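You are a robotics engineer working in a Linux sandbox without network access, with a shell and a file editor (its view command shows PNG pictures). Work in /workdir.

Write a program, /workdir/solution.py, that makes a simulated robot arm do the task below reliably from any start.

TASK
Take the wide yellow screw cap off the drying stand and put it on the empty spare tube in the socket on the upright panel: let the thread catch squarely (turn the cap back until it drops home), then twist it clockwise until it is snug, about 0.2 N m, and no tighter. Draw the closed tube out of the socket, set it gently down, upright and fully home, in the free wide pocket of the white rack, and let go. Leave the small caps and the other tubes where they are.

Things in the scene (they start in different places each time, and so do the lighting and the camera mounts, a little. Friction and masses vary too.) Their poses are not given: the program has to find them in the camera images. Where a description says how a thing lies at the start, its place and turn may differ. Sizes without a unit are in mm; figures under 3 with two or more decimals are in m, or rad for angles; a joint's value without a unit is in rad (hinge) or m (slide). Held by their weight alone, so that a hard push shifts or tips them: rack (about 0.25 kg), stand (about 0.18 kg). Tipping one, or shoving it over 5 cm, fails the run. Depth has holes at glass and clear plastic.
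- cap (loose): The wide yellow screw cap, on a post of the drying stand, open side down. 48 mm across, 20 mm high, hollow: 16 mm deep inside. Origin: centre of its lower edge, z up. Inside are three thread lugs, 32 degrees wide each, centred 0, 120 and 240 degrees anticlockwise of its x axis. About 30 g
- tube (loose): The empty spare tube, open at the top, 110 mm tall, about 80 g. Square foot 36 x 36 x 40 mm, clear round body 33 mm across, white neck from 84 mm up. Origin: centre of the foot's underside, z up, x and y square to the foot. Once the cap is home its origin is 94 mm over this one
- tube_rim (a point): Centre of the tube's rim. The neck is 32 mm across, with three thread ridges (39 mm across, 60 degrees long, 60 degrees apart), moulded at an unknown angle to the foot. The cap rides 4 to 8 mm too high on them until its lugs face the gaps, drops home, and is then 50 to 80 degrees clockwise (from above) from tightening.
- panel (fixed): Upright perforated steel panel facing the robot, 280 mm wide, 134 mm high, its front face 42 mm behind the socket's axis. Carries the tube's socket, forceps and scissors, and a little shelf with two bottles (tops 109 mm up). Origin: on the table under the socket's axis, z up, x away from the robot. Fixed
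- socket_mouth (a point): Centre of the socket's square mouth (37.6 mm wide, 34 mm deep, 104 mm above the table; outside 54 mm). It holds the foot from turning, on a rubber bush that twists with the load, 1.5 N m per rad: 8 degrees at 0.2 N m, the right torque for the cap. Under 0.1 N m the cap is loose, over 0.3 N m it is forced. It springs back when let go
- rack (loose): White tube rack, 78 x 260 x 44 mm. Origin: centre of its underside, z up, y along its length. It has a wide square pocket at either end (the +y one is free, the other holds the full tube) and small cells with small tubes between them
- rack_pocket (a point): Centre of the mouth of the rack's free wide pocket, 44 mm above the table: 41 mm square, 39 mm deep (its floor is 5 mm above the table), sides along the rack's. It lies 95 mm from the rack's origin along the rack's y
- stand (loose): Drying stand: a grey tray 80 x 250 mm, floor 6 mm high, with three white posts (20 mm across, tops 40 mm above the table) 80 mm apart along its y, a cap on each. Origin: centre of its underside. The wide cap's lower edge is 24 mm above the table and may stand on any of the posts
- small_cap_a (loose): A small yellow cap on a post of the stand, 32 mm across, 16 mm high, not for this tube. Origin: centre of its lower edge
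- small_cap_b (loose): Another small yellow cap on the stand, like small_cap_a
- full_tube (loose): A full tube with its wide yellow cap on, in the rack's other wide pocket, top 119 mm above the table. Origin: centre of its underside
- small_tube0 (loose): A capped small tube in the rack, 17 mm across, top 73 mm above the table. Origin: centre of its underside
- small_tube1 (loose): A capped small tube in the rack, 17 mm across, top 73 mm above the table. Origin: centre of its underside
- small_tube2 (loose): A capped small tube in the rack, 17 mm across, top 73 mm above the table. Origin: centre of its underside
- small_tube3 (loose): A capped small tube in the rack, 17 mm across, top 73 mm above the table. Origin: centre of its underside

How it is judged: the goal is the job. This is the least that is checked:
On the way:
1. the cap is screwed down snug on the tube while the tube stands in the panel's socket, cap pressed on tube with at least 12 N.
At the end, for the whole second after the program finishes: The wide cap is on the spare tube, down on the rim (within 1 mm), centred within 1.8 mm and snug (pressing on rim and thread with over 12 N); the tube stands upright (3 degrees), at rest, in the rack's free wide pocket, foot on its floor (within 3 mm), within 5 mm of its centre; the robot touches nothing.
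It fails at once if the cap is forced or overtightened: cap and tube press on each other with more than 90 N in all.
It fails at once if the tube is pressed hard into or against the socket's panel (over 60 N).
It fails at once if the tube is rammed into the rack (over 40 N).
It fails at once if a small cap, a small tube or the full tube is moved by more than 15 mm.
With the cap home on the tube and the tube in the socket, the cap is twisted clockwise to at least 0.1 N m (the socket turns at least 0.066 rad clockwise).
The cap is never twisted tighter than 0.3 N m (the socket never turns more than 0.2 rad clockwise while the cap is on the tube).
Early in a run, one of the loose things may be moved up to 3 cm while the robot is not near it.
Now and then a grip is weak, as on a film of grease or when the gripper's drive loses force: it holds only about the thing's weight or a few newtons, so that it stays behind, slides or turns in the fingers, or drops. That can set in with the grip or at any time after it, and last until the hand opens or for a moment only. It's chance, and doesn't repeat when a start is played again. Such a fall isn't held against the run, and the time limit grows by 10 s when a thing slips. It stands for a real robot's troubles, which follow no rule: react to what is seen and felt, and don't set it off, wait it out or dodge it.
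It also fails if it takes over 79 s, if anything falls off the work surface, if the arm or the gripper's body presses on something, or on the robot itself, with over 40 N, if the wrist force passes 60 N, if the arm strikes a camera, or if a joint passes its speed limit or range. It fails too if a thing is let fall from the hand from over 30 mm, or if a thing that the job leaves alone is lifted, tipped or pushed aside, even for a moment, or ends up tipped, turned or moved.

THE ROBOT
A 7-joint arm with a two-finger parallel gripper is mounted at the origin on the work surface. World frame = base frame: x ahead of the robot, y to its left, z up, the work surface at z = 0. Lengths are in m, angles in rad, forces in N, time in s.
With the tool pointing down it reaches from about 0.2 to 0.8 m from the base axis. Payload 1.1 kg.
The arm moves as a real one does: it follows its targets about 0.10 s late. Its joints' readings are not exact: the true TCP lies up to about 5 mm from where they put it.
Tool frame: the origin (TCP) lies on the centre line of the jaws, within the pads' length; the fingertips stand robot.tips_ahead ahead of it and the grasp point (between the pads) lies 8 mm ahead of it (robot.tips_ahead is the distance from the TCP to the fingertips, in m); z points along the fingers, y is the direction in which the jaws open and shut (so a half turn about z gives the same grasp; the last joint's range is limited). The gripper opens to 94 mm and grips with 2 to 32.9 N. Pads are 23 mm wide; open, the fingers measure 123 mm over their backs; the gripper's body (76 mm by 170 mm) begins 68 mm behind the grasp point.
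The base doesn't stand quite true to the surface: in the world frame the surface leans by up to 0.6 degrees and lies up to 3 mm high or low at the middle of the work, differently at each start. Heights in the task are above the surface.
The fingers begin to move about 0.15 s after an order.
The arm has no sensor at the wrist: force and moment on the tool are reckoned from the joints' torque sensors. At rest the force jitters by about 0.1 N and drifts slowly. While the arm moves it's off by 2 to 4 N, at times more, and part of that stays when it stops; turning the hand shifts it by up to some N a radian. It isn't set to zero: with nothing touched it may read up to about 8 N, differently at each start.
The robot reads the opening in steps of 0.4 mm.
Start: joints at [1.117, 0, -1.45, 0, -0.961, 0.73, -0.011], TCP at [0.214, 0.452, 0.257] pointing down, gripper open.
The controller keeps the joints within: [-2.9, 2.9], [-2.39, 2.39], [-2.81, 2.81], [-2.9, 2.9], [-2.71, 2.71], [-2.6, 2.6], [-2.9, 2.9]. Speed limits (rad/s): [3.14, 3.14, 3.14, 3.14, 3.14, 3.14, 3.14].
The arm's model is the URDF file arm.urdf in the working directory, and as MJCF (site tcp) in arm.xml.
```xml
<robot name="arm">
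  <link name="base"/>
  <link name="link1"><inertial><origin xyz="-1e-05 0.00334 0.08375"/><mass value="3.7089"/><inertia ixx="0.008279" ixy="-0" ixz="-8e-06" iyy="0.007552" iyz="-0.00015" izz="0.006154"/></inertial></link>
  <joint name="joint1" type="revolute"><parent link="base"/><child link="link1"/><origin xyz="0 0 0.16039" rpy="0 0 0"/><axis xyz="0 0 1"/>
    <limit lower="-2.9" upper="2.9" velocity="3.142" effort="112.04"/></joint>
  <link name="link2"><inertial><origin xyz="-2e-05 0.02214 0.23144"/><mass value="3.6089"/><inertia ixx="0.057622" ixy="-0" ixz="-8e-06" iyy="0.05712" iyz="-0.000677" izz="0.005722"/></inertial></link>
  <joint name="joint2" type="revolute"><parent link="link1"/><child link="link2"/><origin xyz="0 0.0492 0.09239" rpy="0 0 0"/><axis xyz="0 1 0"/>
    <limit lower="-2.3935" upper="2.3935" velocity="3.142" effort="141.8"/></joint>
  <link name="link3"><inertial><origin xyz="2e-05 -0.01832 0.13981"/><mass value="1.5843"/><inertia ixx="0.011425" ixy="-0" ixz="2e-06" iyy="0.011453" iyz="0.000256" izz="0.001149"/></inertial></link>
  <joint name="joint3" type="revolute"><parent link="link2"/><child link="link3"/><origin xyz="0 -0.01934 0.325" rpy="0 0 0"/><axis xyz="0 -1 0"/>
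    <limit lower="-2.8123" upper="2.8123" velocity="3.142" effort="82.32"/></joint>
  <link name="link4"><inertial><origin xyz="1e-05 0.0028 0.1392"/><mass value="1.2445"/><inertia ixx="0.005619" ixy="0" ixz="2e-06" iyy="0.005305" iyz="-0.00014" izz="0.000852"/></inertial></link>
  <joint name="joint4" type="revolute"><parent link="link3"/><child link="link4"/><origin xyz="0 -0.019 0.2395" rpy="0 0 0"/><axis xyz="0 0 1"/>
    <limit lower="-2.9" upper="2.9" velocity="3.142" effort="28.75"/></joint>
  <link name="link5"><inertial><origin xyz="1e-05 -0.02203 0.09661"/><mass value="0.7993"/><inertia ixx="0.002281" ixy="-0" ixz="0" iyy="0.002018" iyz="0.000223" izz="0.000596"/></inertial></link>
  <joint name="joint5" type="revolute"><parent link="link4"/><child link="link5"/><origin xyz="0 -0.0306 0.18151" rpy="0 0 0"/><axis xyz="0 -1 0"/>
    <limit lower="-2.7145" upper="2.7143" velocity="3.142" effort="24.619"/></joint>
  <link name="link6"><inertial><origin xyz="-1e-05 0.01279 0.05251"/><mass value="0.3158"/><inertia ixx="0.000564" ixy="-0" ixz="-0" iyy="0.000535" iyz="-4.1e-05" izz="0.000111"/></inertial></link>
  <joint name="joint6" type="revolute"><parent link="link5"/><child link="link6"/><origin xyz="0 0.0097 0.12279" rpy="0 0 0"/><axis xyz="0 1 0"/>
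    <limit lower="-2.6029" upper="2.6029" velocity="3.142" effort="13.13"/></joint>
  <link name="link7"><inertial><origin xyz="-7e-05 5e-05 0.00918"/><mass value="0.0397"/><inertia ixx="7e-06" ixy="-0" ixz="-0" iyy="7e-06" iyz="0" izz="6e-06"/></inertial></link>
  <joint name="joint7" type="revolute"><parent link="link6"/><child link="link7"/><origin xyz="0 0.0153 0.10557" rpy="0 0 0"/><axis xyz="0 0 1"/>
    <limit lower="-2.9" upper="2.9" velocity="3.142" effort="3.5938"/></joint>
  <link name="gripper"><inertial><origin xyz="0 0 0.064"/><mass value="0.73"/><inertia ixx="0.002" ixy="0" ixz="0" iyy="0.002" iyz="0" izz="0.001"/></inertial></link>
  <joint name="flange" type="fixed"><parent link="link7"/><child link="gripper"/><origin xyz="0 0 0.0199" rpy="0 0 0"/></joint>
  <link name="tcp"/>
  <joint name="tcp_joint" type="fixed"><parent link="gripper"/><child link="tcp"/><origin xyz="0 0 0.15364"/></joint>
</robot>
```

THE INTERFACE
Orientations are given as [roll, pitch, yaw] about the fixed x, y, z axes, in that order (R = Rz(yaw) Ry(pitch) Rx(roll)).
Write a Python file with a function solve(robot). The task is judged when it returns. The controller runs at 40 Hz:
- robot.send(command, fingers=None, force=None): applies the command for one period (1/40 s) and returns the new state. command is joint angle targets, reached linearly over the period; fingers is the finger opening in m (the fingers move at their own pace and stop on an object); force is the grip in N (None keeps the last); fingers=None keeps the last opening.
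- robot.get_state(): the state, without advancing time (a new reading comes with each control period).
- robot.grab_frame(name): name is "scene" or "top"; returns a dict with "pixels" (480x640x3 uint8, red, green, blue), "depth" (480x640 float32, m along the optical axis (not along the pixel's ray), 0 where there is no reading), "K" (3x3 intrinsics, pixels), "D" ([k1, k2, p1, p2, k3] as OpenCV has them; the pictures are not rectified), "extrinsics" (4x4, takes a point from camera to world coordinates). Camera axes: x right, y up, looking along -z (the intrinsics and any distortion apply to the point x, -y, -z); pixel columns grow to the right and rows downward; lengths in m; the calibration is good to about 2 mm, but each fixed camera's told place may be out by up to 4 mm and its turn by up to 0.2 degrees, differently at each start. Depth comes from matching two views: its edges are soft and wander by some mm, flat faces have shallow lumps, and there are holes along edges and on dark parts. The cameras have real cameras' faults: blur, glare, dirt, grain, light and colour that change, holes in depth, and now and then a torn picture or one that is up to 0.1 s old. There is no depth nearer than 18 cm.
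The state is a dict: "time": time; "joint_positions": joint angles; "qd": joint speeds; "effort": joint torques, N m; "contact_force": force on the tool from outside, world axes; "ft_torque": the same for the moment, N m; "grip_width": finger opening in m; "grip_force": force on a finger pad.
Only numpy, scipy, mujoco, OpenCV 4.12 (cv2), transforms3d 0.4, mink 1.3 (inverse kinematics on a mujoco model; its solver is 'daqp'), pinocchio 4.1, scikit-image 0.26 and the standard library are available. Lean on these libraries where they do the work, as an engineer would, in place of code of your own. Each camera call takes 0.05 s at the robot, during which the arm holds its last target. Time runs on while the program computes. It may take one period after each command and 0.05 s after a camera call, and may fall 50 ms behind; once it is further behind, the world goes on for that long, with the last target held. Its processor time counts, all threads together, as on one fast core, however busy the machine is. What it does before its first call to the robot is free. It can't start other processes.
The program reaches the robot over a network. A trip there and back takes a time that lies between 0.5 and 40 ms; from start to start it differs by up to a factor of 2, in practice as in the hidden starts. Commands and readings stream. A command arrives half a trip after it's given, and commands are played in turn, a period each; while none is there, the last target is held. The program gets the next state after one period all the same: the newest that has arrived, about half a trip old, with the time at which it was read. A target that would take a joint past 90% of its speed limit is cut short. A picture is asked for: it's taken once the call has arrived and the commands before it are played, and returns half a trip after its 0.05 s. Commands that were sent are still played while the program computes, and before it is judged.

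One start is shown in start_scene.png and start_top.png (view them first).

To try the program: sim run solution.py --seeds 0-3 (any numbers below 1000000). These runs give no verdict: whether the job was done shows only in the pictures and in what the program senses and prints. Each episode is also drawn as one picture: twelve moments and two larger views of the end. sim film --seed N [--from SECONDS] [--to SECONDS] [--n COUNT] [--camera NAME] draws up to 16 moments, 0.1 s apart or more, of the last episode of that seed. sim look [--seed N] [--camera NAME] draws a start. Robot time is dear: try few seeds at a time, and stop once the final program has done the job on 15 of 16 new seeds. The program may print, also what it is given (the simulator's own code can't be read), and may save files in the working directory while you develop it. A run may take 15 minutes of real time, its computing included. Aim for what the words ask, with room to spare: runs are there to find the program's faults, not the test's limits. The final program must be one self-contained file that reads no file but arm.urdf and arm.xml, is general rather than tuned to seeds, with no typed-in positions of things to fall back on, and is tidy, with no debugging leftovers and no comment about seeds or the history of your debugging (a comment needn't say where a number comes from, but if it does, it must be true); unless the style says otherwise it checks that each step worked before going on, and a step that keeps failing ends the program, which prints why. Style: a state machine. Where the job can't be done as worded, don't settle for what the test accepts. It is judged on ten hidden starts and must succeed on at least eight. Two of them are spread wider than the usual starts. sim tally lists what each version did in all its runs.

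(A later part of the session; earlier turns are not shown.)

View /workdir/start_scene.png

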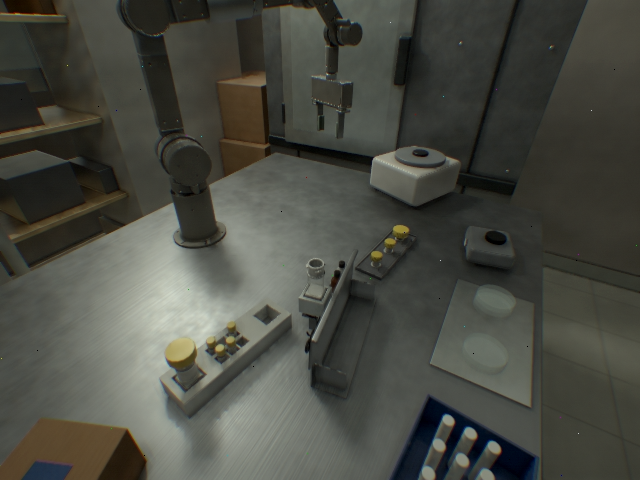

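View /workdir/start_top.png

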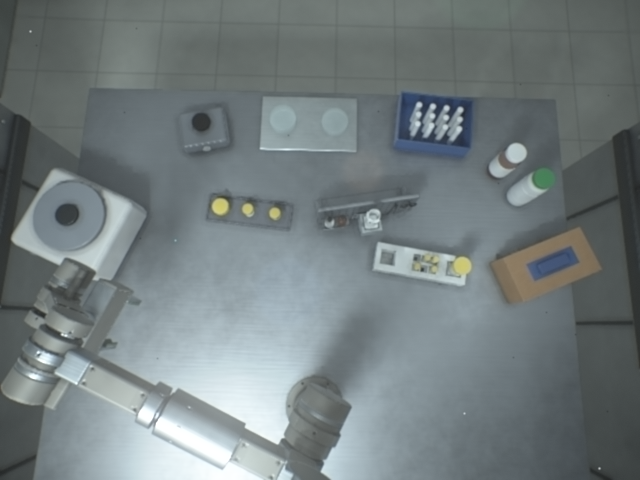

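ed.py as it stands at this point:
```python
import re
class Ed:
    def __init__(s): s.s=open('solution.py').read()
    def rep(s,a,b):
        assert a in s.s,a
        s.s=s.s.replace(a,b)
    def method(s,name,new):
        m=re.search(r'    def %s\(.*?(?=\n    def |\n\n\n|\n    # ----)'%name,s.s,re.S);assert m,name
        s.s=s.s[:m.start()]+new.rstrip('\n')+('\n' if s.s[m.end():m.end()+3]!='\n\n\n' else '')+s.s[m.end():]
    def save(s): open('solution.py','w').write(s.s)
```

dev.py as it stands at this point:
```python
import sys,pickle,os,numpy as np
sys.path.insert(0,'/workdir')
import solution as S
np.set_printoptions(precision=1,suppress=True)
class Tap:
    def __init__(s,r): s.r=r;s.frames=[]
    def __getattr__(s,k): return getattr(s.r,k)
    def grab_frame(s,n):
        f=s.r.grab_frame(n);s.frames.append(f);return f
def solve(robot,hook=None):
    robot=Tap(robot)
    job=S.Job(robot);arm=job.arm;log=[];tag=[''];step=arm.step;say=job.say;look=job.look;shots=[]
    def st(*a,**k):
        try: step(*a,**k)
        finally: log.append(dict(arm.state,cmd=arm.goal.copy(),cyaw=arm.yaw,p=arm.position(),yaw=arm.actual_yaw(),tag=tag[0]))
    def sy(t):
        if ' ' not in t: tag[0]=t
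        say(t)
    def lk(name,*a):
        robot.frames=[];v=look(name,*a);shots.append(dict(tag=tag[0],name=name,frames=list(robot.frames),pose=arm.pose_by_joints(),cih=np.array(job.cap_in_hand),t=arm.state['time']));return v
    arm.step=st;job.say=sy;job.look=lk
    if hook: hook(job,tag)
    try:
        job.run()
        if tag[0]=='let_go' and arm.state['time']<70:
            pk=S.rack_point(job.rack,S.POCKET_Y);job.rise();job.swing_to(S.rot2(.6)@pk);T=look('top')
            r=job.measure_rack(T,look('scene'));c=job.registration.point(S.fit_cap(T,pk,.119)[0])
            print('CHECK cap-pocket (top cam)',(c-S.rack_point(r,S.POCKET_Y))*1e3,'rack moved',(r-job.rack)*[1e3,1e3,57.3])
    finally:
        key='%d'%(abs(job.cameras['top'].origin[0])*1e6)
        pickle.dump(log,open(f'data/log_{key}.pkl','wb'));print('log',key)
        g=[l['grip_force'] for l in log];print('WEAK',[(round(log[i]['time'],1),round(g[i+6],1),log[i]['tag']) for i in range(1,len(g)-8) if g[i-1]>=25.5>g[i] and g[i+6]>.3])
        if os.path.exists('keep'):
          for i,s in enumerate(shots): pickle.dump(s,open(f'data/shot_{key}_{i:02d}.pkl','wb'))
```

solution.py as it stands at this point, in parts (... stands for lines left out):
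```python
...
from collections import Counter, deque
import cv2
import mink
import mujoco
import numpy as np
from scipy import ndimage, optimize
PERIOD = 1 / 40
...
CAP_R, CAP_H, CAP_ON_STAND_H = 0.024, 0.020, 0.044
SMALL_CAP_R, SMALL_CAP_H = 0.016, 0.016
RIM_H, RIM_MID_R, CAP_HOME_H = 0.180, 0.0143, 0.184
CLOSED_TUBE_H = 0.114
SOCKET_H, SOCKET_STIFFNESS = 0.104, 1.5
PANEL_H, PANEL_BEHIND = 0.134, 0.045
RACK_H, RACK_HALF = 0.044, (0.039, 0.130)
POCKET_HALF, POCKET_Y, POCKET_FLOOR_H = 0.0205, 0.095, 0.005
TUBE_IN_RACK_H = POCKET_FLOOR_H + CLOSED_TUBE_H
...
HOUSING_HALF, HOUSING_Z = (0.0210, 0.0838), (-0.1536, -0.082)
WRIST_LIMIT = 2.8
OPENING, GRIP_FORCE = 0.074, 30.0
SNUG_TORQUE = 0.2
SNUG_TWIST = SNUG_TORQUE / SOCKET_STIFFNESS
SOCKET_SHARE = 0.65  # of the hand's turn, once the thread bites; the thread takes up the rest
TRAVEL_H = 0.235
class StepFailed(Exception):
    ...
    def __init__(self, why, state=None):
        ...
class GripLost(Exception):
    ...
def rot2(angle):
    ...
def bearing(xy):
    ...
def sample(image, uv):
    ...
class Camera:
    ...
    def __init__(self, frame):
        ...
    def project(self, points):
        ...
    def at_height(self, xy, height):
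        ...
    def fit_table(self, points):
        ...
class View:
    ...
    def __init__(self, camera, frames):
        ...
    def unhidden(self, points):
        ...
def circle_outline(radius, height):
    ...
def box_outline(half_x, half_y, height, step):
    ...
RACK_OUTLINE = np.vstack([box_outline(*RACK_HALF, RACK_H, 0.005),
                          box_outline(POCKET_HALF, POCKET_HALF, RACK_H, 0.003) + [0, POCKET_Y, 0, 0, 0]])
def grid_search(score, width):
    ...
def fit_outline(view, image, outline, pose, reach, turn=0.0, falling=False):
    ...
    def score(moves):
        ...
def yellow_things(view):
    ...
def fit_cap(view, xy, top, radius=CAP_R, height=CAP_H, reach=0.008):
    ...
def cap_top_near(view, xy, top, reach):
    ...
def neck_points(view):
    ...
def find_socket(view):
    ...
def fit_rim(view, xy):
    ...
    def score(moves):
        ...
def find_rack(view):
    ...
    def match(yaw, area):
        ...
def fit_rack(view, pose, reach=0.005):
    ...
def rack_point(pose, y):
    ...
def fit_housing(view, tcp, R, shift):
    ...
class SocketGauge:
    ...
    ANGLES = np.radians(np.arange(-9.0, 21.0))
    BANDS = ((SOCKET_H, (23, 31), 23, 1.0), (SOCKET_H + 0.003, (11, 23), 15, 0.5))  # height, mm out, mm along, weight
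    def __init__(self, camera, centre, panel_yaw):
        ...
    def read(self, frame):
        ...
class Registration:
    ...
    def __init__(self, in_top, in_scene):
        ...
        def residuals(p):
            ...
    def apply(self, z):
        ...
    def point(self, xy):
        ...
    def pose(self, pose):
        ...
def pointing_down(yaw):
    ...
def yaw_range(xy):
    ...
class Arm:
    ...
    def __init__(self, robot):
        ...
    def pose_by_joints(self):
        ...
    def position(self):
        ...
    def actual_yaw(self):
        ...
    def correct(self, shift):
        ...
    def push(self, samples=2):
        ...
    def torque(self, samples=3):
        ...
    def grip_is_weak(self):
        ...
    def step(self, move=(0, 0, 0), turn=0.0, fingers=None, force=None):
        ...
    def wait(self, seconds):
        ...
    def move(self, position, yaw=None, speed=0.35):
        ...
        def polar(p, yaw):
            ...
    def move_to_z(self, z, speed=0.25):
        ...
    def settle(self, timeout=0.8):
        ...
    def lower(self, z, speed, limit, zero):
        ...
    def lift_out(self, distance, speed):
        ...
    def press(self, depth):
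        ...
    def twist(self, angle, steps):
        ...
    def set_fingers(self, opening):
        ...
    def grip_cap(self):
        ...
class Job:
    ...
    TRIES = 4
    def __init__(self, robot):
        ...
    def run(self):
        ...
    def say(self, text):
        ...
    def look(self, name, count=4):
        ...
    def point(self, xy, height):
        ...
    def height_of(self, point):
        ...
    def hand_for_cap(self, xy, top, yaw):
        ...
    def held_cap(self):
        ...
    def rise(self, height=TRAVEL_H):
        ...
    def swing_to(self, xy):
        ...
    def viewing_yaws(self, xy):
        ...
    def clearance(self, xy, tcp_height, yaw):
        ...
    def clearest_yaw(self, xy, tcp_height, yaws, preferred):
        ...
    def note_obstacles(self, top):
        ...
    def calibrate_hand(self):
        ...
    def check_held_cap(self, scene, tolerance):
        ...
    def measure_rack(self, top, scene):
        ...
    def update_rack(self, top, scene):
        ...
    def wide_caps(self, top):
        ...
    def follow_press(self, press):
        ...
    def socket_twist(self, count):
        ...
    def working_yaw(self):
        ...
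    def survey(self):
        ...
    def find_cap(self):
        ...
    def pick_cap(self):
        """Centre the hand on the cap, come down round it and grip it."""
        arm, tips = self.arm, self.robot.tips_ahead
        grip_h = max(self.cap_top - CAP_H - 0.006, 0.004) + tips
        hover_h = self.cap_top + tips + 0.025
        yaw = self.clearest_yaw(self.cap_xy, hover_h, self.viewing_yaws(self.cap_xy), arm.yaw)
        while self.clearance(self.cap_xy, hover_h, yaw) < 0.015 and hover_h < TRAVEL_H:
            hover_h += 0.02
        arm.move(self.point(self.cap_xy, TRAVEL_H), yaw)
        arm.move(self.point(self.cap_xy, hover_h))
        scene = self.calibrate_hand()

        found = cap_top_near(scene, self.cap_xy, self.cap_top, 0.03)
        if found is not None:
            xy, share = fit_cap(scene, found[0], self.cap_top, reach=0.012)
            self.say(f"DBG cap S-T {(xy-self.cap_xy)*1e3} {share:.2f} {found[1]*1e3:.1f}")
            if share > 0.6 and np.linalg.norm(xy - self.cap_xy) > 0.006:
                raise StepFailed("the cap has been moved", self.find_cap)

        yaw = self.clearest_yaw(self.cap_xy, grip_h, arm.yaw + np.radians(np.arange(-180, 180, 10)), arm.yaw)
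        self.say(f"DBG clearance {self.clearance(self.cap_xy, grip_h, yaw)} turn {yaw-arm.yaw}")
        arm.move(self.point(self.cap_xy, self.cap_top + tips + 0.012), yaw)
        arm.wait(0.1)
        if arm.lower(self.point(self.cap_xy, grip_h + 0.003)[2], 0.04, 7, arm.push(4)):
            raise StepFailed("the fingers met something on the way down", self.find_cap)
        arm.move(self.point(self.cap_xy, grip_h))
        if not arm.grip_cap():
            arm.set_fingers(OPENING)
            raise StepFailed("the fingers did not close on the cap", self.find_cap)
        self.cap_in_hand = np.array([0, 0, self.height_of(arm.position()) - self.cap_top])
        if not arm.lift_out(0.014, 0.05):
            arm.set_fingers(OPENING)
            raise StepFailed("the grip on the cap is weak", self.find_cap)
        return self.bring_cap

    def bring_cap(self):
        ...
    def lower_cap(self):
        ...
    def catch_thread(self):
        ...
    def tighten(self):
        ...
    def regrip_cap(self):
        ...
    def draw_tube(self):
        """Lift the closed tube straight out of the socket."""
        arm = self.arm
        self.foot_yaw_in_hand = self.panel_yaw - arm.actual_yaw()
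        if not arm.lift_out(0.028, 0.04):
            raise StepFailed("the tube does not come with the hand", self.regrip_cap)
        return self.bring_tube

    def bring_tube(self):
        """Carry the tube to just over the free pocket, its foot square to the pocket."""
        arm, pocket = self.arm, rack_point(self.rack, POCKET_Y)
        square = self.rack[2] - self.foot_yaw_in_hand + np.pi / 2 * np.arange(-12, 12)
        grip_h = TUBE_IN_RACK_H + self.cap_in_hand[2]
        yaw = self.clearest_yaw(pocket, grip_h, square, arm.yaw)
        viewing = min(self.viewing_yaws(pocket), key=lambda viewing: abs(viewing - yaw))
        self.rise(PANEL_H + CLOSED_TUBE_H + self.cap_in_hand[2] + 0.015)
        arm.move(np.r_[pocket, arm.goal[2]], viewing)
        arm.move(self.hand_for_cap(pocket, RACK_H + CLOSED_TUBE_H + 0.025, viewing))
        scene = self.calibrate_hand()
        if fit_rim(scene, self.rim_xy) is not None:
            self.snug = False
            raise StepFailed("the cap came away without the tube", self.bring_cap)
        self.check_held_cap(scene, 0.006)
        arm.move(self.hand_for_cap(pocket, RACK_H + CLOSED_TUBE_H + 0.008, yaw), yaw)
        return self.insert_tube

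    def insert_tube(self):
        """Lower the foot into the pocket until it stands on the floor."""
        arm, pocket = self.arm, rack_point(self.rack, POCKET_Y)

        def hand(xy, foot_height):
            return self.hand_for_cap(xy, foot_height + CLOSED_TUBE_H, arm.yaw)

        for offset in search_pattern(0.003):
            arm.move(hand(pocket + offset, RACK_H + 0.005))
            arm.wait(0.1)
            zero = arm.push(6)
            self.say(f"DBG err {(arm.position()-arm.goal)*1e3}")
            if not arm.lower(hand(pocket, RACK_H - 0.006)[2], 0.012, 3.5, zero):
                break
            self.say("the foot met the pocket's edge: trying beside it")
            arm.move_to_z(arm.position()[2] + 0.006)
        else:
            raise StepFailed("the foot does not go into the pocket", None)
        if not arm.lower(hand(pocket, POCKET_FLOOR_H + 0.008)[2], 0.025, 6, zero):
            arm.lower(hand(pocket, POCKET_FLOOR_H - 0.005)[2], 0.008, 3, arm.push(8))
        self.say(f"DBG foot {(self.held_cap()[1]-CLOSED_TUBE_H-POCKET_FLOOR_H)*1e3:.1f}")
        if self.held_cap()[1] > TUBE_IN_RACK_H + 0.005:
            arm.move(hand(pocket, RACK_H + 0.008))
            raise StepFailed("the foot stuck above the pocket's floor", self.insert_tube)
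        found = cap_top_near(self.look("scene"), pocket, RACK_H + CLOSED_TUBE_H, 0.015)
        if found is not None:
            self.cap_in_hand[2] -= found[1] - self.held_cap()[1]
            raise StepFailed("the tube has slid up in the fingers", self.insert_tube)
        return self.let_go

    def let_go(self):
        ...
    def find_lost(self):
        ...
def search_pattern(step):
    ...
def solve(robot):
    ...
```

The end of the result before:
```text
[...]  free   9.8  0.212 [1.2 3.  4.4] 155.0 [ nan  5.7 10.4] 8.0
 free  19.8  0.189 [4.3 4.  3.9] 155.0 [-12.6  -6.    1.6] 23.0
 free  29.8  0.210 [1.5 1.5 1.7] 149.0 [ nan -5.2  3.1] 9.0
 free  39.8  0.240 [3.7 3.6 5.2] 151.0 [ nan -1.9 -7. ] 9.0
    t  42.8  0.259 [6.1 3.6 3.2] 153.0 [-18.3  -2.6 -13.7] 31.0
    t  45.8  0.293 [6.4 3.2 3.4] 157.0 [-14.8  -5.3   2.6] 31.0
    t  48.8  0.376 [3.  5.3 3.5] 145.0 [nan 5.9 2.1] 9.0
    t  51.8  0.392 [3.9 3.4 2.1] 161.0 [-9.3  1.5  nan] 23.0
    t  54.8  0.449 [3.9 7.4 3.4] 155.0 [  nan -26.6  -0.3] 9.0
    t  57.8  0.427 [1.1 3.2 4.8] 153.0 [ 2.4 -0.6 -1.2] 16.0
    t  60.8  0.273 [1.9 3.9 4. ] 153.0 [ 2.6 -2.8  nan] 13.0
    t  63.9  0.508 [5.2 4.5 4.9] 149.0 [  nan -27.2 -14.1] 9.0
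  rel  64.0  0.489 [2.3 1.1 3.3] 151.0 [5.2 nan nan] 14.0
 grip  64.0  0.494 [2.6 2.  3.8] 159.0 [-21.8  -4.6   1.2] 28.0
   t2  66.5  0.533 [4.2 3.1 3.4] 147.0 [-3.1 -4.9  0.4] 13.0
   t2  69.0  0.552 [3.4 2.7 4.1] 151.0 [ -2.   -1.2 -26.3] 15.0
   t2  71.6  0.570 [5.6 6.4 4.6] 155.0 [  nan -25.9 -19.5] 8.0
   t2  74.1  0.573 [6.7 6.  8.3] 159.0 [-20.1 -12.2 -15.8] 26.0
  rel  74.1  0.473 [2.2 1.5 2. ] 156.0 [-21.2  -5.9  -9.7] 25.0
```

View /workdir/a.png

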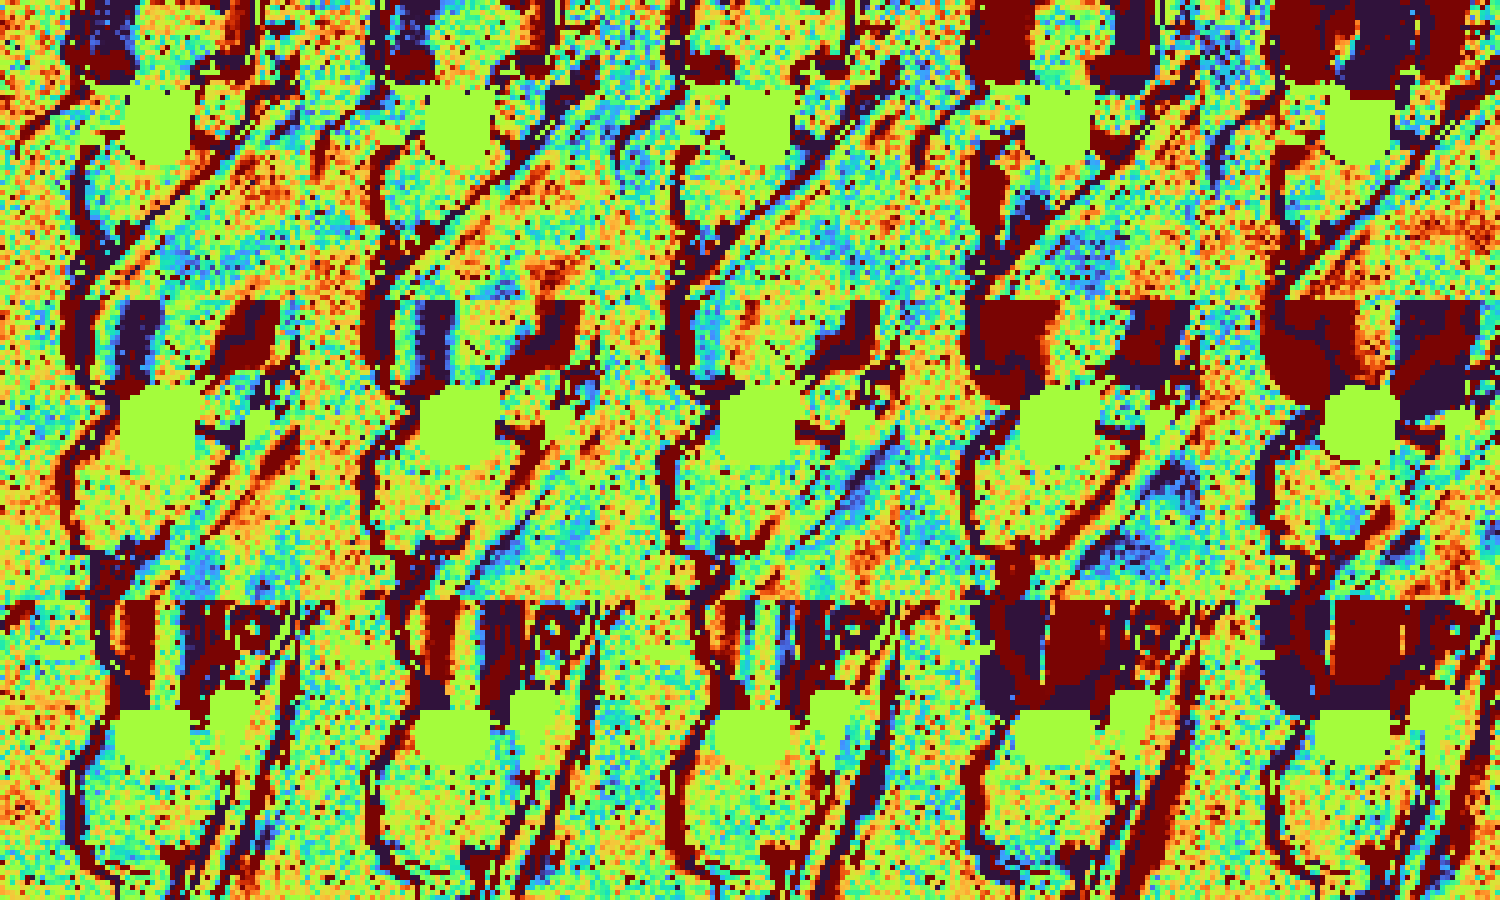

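```bash
cd /workdir; python - <<'E'
s=open('dev.py').read()
s=s.replace("if tag[0]=='let_go'","if tag[0]=='done'")
s=s.replace("        f=s.r.grab_frame(n);s.frames.append(f);return f","        f=s.r.grab_frame(n);s.frames.append(f);s.cb(f);return f")
s=s.replace("    arm.step=st;","""    tw=[]
    def cb(f):
        if tag[0]=='tighten':
            u,v=job.cameras['scene'].project(job.point(job.rim_xy,.104)).astype(int)
            tw.append(dict(t=arm.state['time'],yaw=arm.actual_yaw(),cyaw=arm.yaw,mz=arm.torque(),rgb=f['pixels'][v-50:v+50,u-50:u+50].copy(),depth=f['depth'][v-50:v+50,u-50:u+50].copy(),uv=(u,v)))
    robot.cb=cb
    arm.step=st;""")
s=s.replace("        g=[l[","""        import copy;cam=copy.copy(job.cameras['scene']);cam.rays=None
        pickle.dump((cam,job.rim_xy,job.panel_yaw,tw),open(f'data/g_{key}.pkl','wb'))
        g=[l[""")
open('dev.py','w').write(s)
from ed import *
e=Ed();e.rep("        if found is not None:\n            self.cap_in_hand[2] -=","        self.say(f'DBG pre {found}')\n        if False:\n            self.cap_in_hand[2] -=");e.save()
E
touch keep; cat > r.sh <<'E'
sim run dev.py --seeds $1 | tee last.txt | grep -v "DBG \(reg\|rack\|err\|clear\|shift\)" | grep -v "s  [a-z_]*$" | grep -v "printed\|drawn"
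E
sh r.sh 6-9
```

```text
seed 6: ran (49.53 s, 0.25 s of it while the program computed)
  peaks (forces smoothed over 0.04 s; joint_speed as a share of its limit): {'wrist_N': 12.67, 'joint_speed': 0.64}
      5.4 s  DBG cap S-T [-0.3 -0.5] 1.00 42.8
     14.1 s  DBG held dz -0.3 dxy(tool) [-2.9 -2.2] 0.79
     16.6 s  DBG rest 6.4
     18.3 s  DBG home -0.2
     19.2 s  DBG 0.1 -0.6 10.9 [9.0: 7.5 7.5]
     20.3 s  torque on the cap: 0.20 N m seen, -0.09 N m felt
     20.3 s  tighten failed: the cap is not snug yet
     22.4 s  DBG cap on tube dz -1.9 dxy [ 0.2 -2.4] 1.00
     31.9 s  DBG 0.6 -3.2 0.5 -0.5 0.6 -12.0 -11.3 -0.2 -7.3 -11.0 2.5 [33.0: -8.4 -8.4] 1.9 [38.5: 0.4 0.4] 2.7 [44.0: 1.8 1.8] [46.5: -7.9 3.4] -9.2 1.6 [55.0: -4.9 -4.9] -1.8 3.2 [63.5: 1.9 1.9] [66.0: 4.3 3.6] [68.5: 6.9 5.2] [70.5: 6.8 6.5] [71.7: 6.7 7.3] [72.5: 7.3 7.8]
     33.0 s  torque on the cap: 0.19 N m seen, 0.12 N m felt
     34.4 s  DBG cap on tube dz -1.5 dxy [ 0.2 -2. ] 1.00
     39.4 s  DBG held dz -1.0 dxy(tool) [-0.5  0.2] 0.83
     43.4 s  DBG foot -0.0
     43.4 s  DBG pre None
     45.0 s  DBG final dz 0.2 dxy [1.6 0.2] 1.00
    CHECK cap-pocket (top cam) [ 1.4 -1.9] rack moved [-0.   0.9  0.4]
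    log 246785
    WEAK []
seed 7: ran (47.06 s, 0.26 s of it while the program computed)
  peaks (forces smoothed over 0.04 s; joint_speed as a share of its limit): {'wrist_N': 13.59, 'joint_speed': 0.62}
      6.3 s  DBG cap S-T [ 0.  -0.4] 1.00 43.3
     12.4 s  DBG held dz -0.8 dxy(tool) [-1.1  0.7] 0.77
     15.1 s  DBG rest 4.9
     17.5 s  DBG home -0.8
     20.1 s  DBG 1.8 [3.0: 2.2 2.2] [5.5: 2.2 3.8] [8.0: 2.2 5.4] [10.5: 2.2 7.1] [12.5: 2.1 8.3]
     21.1 s  torque on the cap: 0.05 N m seen, 0.04 N m felt
     21.1 s  tighten failed: the cap is not snug yet
     23.3 s  DBG cap on tube dz -1.0 dxy [ 2.3 -0.7] 0.92
     28.4 s  DBG 0.0 -0.1 -0.8 0.0 -0.2 -0.5 -0.0 -0.6 0.3 2.3 [30.0: 0.2 0.2] -0.7 -0.4 -1.7 -2.1 -2.2 -2.1 -1.8 -0.7 5.8 [59.5: 10.1 10.1]
     29.5 s  torque on the cap: 0.26 N m seen, 0.17 N m felt
     31.4 s  DBG cap on tube dz -0.9 dxy [1.2 0.4] 1.00
     36.5 s  DBG held dz -3.5 dxy(tool) [-3.1  1.2] 0.85
     40.5 s  DBG foot 0.9
     40.5 s  DBG pre None
     42.0 s  DBG final dz -2.0 dxy [ 1.4 -4. ] 1.00
    CHECK cap-pocket (top cam) [-0.1 -2.2] rack moved [ 0.2  0.5 -0.1]
    log 192297
    WEAK []
seed 8: ran (52.09 s, 0.24 s of it while the program computed)
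  peaks (forces smoothed over 0.04 s; joint_speed as a share of its limit): {'wrist_N': 12.48, 'joint_speed': 0.42}
      6.5 s  DBG cap S-T [-20.3  16.1] 0.79 72.4
      6.5 s  pick_cap failed: the cap has been moved
     10.7 s  DBG cap S-T [-21.   16.8] 0.83 72.2
     10.7 s  pick_cap failed: the cap has been moved
     16.5 s  DBG cap S-T [0.1 0.1] 1.00 44.2
     23.1 s  DBG held dz -5.0 dxy(tool) [ 1.5 -1. ] 0.77
     23.1 s  the cap has moved 5 mm in the fingers
     25.6 s  DBG rest 5.8
     28.1 s  DBG home 0.6
     34.3 s  DBG 0.1 0.6 0.3 0.0 -0.0 -0.0 -0.0 0.0 0.0 0.0 -0.0 -0.0 0.1 0.2 0.1 0.1 0.1 0.1 0.3 0.2 0.2 0.6 1.1 2.4 [72.0: 3.3 3.3] [74.5: 5.0 4.9] [77.0: 7.0 6.6] [78.1: 7.4 7.3]
     35.3 s  torque on the cap: 0.19 N m seen, 0.15 N m felt
     36.7 s  DBG cap on tube dz -0.4 dxy [0.8 0.6] 1.00
     41.8 s  DBG held dz 0.4 dxy(tool) [ 0.8 -0.3] 0.83
     46.1 s  DBG foot 0.0
     46.1 s  DBG pre None
     47.7 s  DBG final dz -0.1 dxy [-0.2 -0.4] 1.00
    CHECK cap-pocket (top cam) [ 1.6 -0.8] rack moved [-0.2 -0.   0.3]
    log 236187
    WEAK [(20.6, 30.0, 'bring_cap')]
seed 9: ran (44.78 s, 0.31 s of it while the program computed)
  peaks (forces smoothed over 0.04 s; joint_speed as a share of its limit): {'wrist_N': 10.01, 'joint_speed': 0.63}
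      5.3 s  DBG cap S-T [-0.3  0.3] 1.00 44.9
     12.6 s  DBG held dz -0.2 dxy(tool) [0.  0.2] 0.79
     15.5 s  DBG rest 0.9
     15.5 s  DBG home 0.9
     22.0 s  DBG 0.2 0.0 0.1 0.0 0.0 0.0 -0.0 0.2 0.2 0.2 0.2 0.2 0.2 0.3 0.2 0.1 0.1 0.0 0.0 -0.0 -0.0 0.8 2.0 [69.0: 3.3 3.3] [71.5: 4.2 4.9] [74.0: 5.8 6.5] [75.8: 6.6 7.7] [76.4: 6.6 8.1]
     23.1 s  torque on the cap: 0.17 N m seen, 0.15 N m felt
     24.9 s  DBG cap on tube dz 0.7 dxy [-0.5 -0.4] 1.00
     30.1 s  DBG held dz 0.2 dxy(tool) [-2.9 -1.7] 0.85
     31.7 s  the foot met the pocket's edge: trying beside it
     33.3 s  the foot met the pocket's edge: trying beside it
     35.0 s  the foot met the pocket's edge: trying beside it
     38.8 s  DBG foot 0.7
     38.8 s  DBG pre (array([ 0.5, -0.3]), 0.15348902344703674)
     40.3 s  DBG final dz 1.0 dxy [-1.   0.3] 1.00
    CHECK cap-pocket (top cam) [-0.2  3. ] rack moved [-0.4  0.3  0.2]
    log 217439
    WEAK []
4 run
```

```bash
cd /workdir; ls data | grep -v "^s[0-9]"| tr '\n' ' '; cat > t11.py <<'E'
import pickle,glob
from solution import *
rows=[]
for k in ('246785','192297','236187','217439'):
    cam,rim,yaw,rec=pickle.load(open(f'data/g_{k}.pkl','rb'));row=[]
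    for i in np.linspace(0,len(rec)-1,8).astype(int):
        a=cv2.resize(np.clip(rec[i]['rgb'][22:78,28:72,::-1]*(130/rec[i]['rgb'][35:65,35:65].mean()),0,255).astype(np.uint8),None,fx=5.5,fy=5.5,interpolation=cv2.INTER_CUBIC);cv2.putText(a,'%d'%i,(2,15),0,.5,(0,0,255),2);row.append(a)
    rows.append(np.hstack(row))
cv2.imwrite('a.png',np.vstack(rows))
ims=[]
for k in ('236187','217439'):
  for f in sorted(glob.glob(f'data/shot_{k}*')):
    s=pickle.load(open(f,'rb'))
    if s['name']!='scene':continue
    if s['tag']=='survey': cam=Camera(s['frames'][0]);View(cam,s['frames'])
    if (k,s['tag']) in (('236187','pick_cap'),('217439','bring_tube'),('217439','insert_tube')):
        v=View(cam,s['frames']);c=cam.project(s['pose'][0]);im=v.rgb[...,::-1].astype(np.uint8).copy();im[v.yellow&(v.height>.05)]//=np.array([1,2,1],np.uint8)
        ims.append(cv2.resize(cv2.getRectSubPix(im,(200,260),(c[0],c[1])),None,fx=2,fy=2,interpolation=0))
cv2.imwrite('b.png',np.hstack(ims[:1]+ims[2:]))
E
python t11.py
```

View /workdir/a.png

View /workdir/b.png

```text
g_192297.pkl g_217439.pkl g_236187.pkl g_246785.pkl log_192297.pkl log_208292.pkl log_208964.pkl log_209993.pkl log_211210.pkl log_211331.pkl log_216093.pkl log_217439.pkl log_236187.pkl log_246785.pkl shot_192297_00.pkl shot_192297_01.pkl shot_192297_02.pkl shot_192297_03.pkl shot_192297_04.pkl shot_192297_05.pkl shot_192297_06.pkl shot_192297_07.pkl shot_192297_08.pkl shot_192297_09.pkl shot_192297_10.pkl shot_217439_00.pkl shot_217439_01.pkl shot_217439_02.pkl shot_217439_03.pkl shot_217439_04.pkl shot_217439_05.pkl shot_217439_06.pkl shot_217439_07.pkl shot_217439_08.pkl shot_217439_09.pkl shot_236187_00.pkl shot_236187_01.pkl shot_236187_02.pkl shot_236187_03.pkl shot_236187_04.pkl shot_236187_05.pkl shot_236187_06.pkl shot_236187_07.pkl shot_236187_08.pkl shot_236187_09.pkl shot_236187_10.pkl shot_236187_11.pkl shot_236187_12.pkl shot_236187_13.pkl shot_246785_00.pkl shot_246785_01.pkl shot_246785_02.pkl shot_246785_03.pkl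 shot_246785_04.pkl shot_246785_05.pkl shot_246785_06.pkl shot_246785_07.pkl shot_246785_08.pkl shot_246785_09.pkl shot_246785_10.pkl tw_208292.pkl tw_208964.pkl tw_211331.pkl
```

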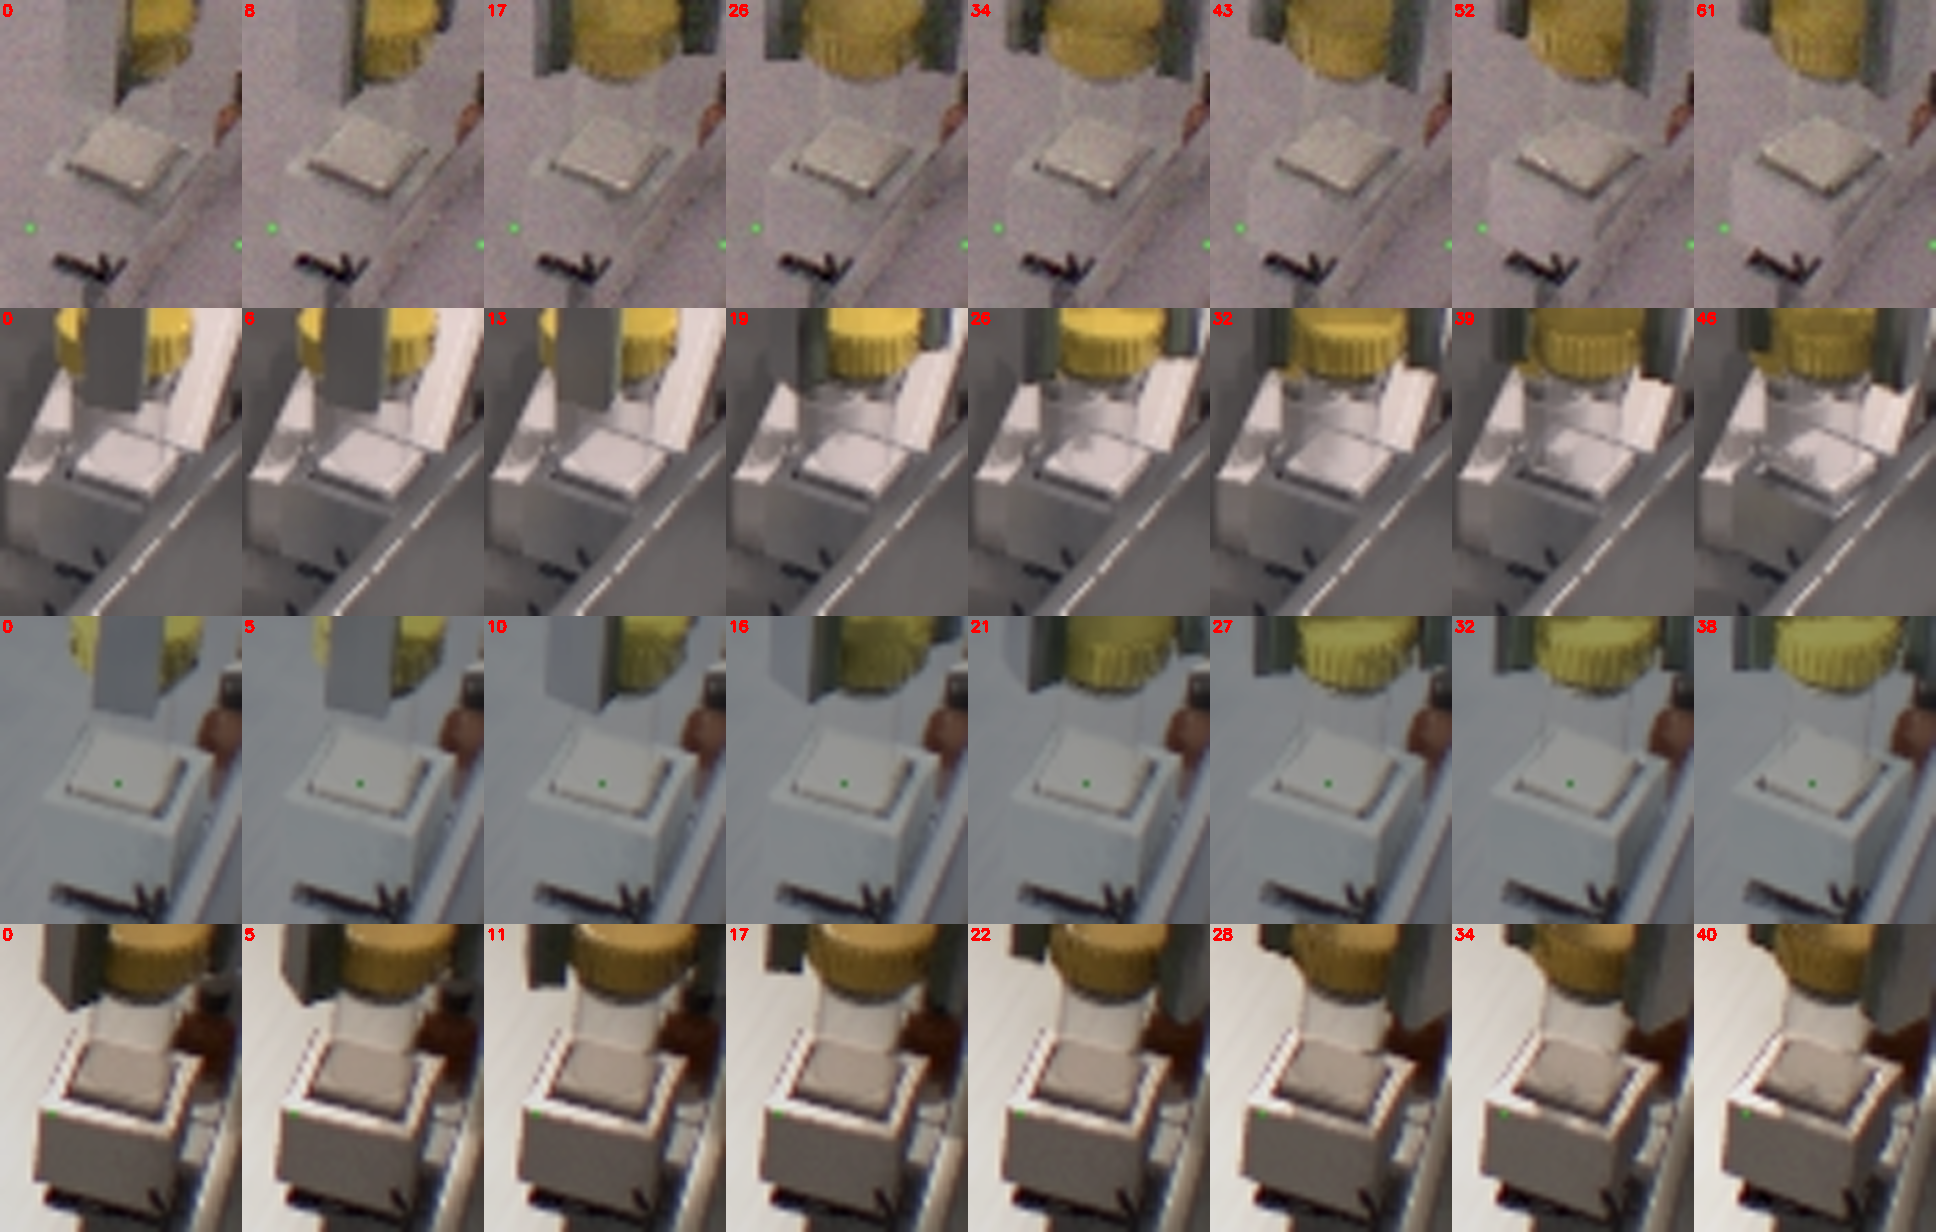

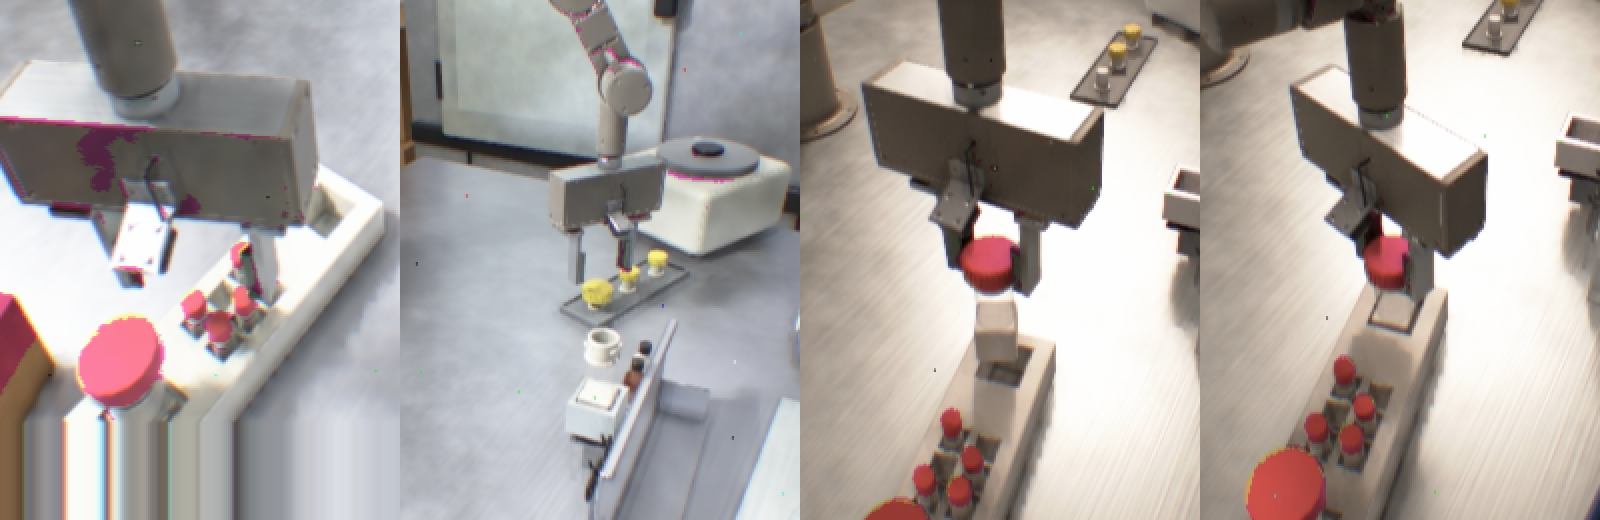

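```bash
cd /workdir; cat > t12.py <<'E'
import pickle,glob
from solution import *
def load():
    D=[]
    for f in sorted(glob.glob('data/tw_*')):
        cam,uv,rim,yaw,rec=pickle.load(open(f,'rb'))
        D.append((f,cam,rim,yaw,[dict(yaw=r['yaw'],mz=r['mz'],rgb=a,depth=b,uv=uv) for r in rec for a,b in zip(r['rgb'],r['depth'])]))
    for f in sorted(glob.glob('data/g_*')): D.append((f,*pickle.load(open(f,'rb'))))
    for f,cam,rim,yaw,rec in D:
        x,y=cv2.initInverseRectificationMap(cam.K,cam.D,np.eye(3),np.eye(3),(640,480),cv2.CV_32FC1);cam.rays=np.dstack([x,y,np.ones_like(x)])@cam.R.T
    return D
def frame(r):
    u,v=r['uv'];p=np.zeros((480,640,3),np.uint8);d=np.zeros((480,640),np.float32);p[v-50:v+50,u-50:u+50]=r['rgb'];d[v-50:v+50,u-50:u+50]=r['depth'];return dict(pixels=p,depth=d)
ANG=np.radians(np.arange(-9.,21))
class RGB:
    def __init__(s,cam,c,yaw,bands,sig=.7,sat=2,near=-1):
        s.b=[];s.sig=sig;s.sat=sat
        to=(cam.origin[:2]-c)@rot2(yaw);to/=np.linalg.norm(to)
        sides=[k for k in range(4) if rot2(k*np.pi/2)[:,0]@to>near]
        for h,(i,o),al,w in bands:
            band=np.dstack(np.mgrid[i:o+1,-al:al+1])/1000
            xy=np.array([[band@rot2(yaw-a+k*np.pi/2).T for k in sides] for a in ANG]);P=cam.at_height(c+xy,h);sg=(cam.origin-P)[...,:2]/(cam.origin-P)[...,2:]
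            vis=(((xy+(PANEL_H+.003-h)*sg)@rot2(yaw)[:,0]<.038)&(np.linalg.norm(xy+(.156-h)*sg,axis=-1)>.044))[7:20].all(0)
            s.b.append((cam.project(P),vis[:,1:]&vis[:,:-1],w))
    def score(s,f):
        p=f['pixels'];g=np.median(p,2).astype(np.float32);im=cv2.GaussianBlur(np.log(g+10),(0,0),s.sig)
        E=[np.diff(sample(im,uv.reshape(len(uv),-1,2)).reshape(uv.shape[:-1]),axis=2)*v for uv,v,w in s.b]
        sc=max(e.std() for e in E)
        return sum(w*(np.tanh(e/(s.sat*sc)).sum(-1)**2).sum((1,2)) for e,(_,_,w) in zip(E,s.b))
    def read(s,f):
        t=s.score(f);b=np.clip(t.argmax(),1,len(t)-2);a,m,c=t[b-1:b+2];return np.degrees(ANG[b])+np.clip(.5*(a-c)/min(a-2*m+c,-1e-9),-1,1)
class Dep:
    def __init__(s,cam,c,yaw,ref,prior):
        d=np.median([f['depth'] for f in ref],0);P=cam.rays*d[...,None]+cam.origin;h=P[...,2]-cam.at_height(c,0)[2];xy=(P[...,:2]-c)@rot2(yaw)
        m=(d>0)&(h>.069)&(h<.0995)&(abs(xy[...,1]+.027)<.005)&(abs(xy[...,0])<.025)
        allm=(d>0)&(h>.06)&(h<.113)&(np.linalg.norm(xy,axis=-1)<.045)
        s.m=m&(ndimage.binary_erosion(allm,iterations=1));s.cam=cam;s.c=c;s.yaw=yaw;s.prior=prior;s.n=s.m.sum();s.off=np.median(xy[s.m][:,1])
    def read(s,f):
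        d=f['depth'][s.m];xy=((s.cam.rays[s.m]*d[:,None]+s.cam.origin)[:,:2]-s.c)@rot2(s.yaw);xy=xy[d>0]
        def res(p):
            return np.r_[((xy@rot2(-p[0]))[:,1]-s.off-p[1])/.0015,p[1]/s.prior]
        return np.degrees(optimize.least_squares(res,[0,0],loss='cauchy',f_scale=2,x_scale=[.02,.001]).x[0])
if __name__=='__main__':
  D=load();rows=[]
  for f,cam,rim,yaw,rec in D:
    F=[frame(r) for r in rec];S=(SOCKET_H,(23,31),23,1);Ft=(.107,(12,23),15,1)
    G=[RGB(cam,rim,yaw,[S,Ft]),RGB(cam,rim,yaw,[Ft],near=0),Dep(cam,rim,yaw,F[:8],.01),Dep(cam,rim,yaw,F[:8],.0002)]
    R=np.array([[g.read(x) for g in G] for x in F]);R-=np.median(R[:len(R)//3],0)
    n=len(R)//3;print(f,'yaw %.0f'%np.degrees(yaw),'npx',G[2].n,'sd',R[:n].std(0).round(2))
    im=np.full((260,960,3),255,np.uint8);X=np.linspace(10,950,len(R));Y=lambda y:200-np.clip(y,-5,19)*10
    for y in (0,4,8,12,16): cv2.line(im,(0,int(Y(y))),(960,int(Y(y))),(200,200,200))
    for j,c in enumerate(((0,0,255),(0,170,255),(255,200,100),(200,0,0))): cv2.polylines(im,[np.c_[X,Y(R[:,j])].astype(np.int32)],False,c,1,cv2.LINE_AA)
    ya=np.degrees([r['yaw'] for r in rec]);cv2.polylines(im,[np.c_[X,Y(np.clip(7.6-.65*(ya-ya[-1]),-5,19))].astype(np.int32)],False,(0,160,0),1,cv2.LINE_AA)
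    cv2.putText(im,f,(5,15),0,.5,(0,0,0));rows.append(im)
  rows+=[rows[0]*0]*(len(rows)%2);cv2.imwrite('a.png',np.vstack([np.hstack(rows[i:i+2]) for i in range(0,len(rows),2)]))
E
python t12.py
```

View /workdir/a.png

```text
data/tw_208292.pkl yaw -10 npx 89 sd [ 7.83 10.22  8.86  9.02]
data/tw_208964.pkl yaw -9 npx 166 sd [0.62 0.71 1.34 1.38]
data/tw_211331.pkl yaw 11 npx 207 sd [0.32 0.51 1.17 1.17]
data/g_192297.pkl yaw -7 npx 108 sd [1.11 0.95 1.87 1.87]
data/g_217439.pkl yaw 6 npx 218 sd [0.19 0.25 0.75 0.75]
data/g_236187.pkl yaw 7 npx 212 sd [0.3  0.27 1.26 1.26]
data/g_246785.pkl yaw -3 npx 152 sd [1.1  1.01 1.71 1.7 ]
```

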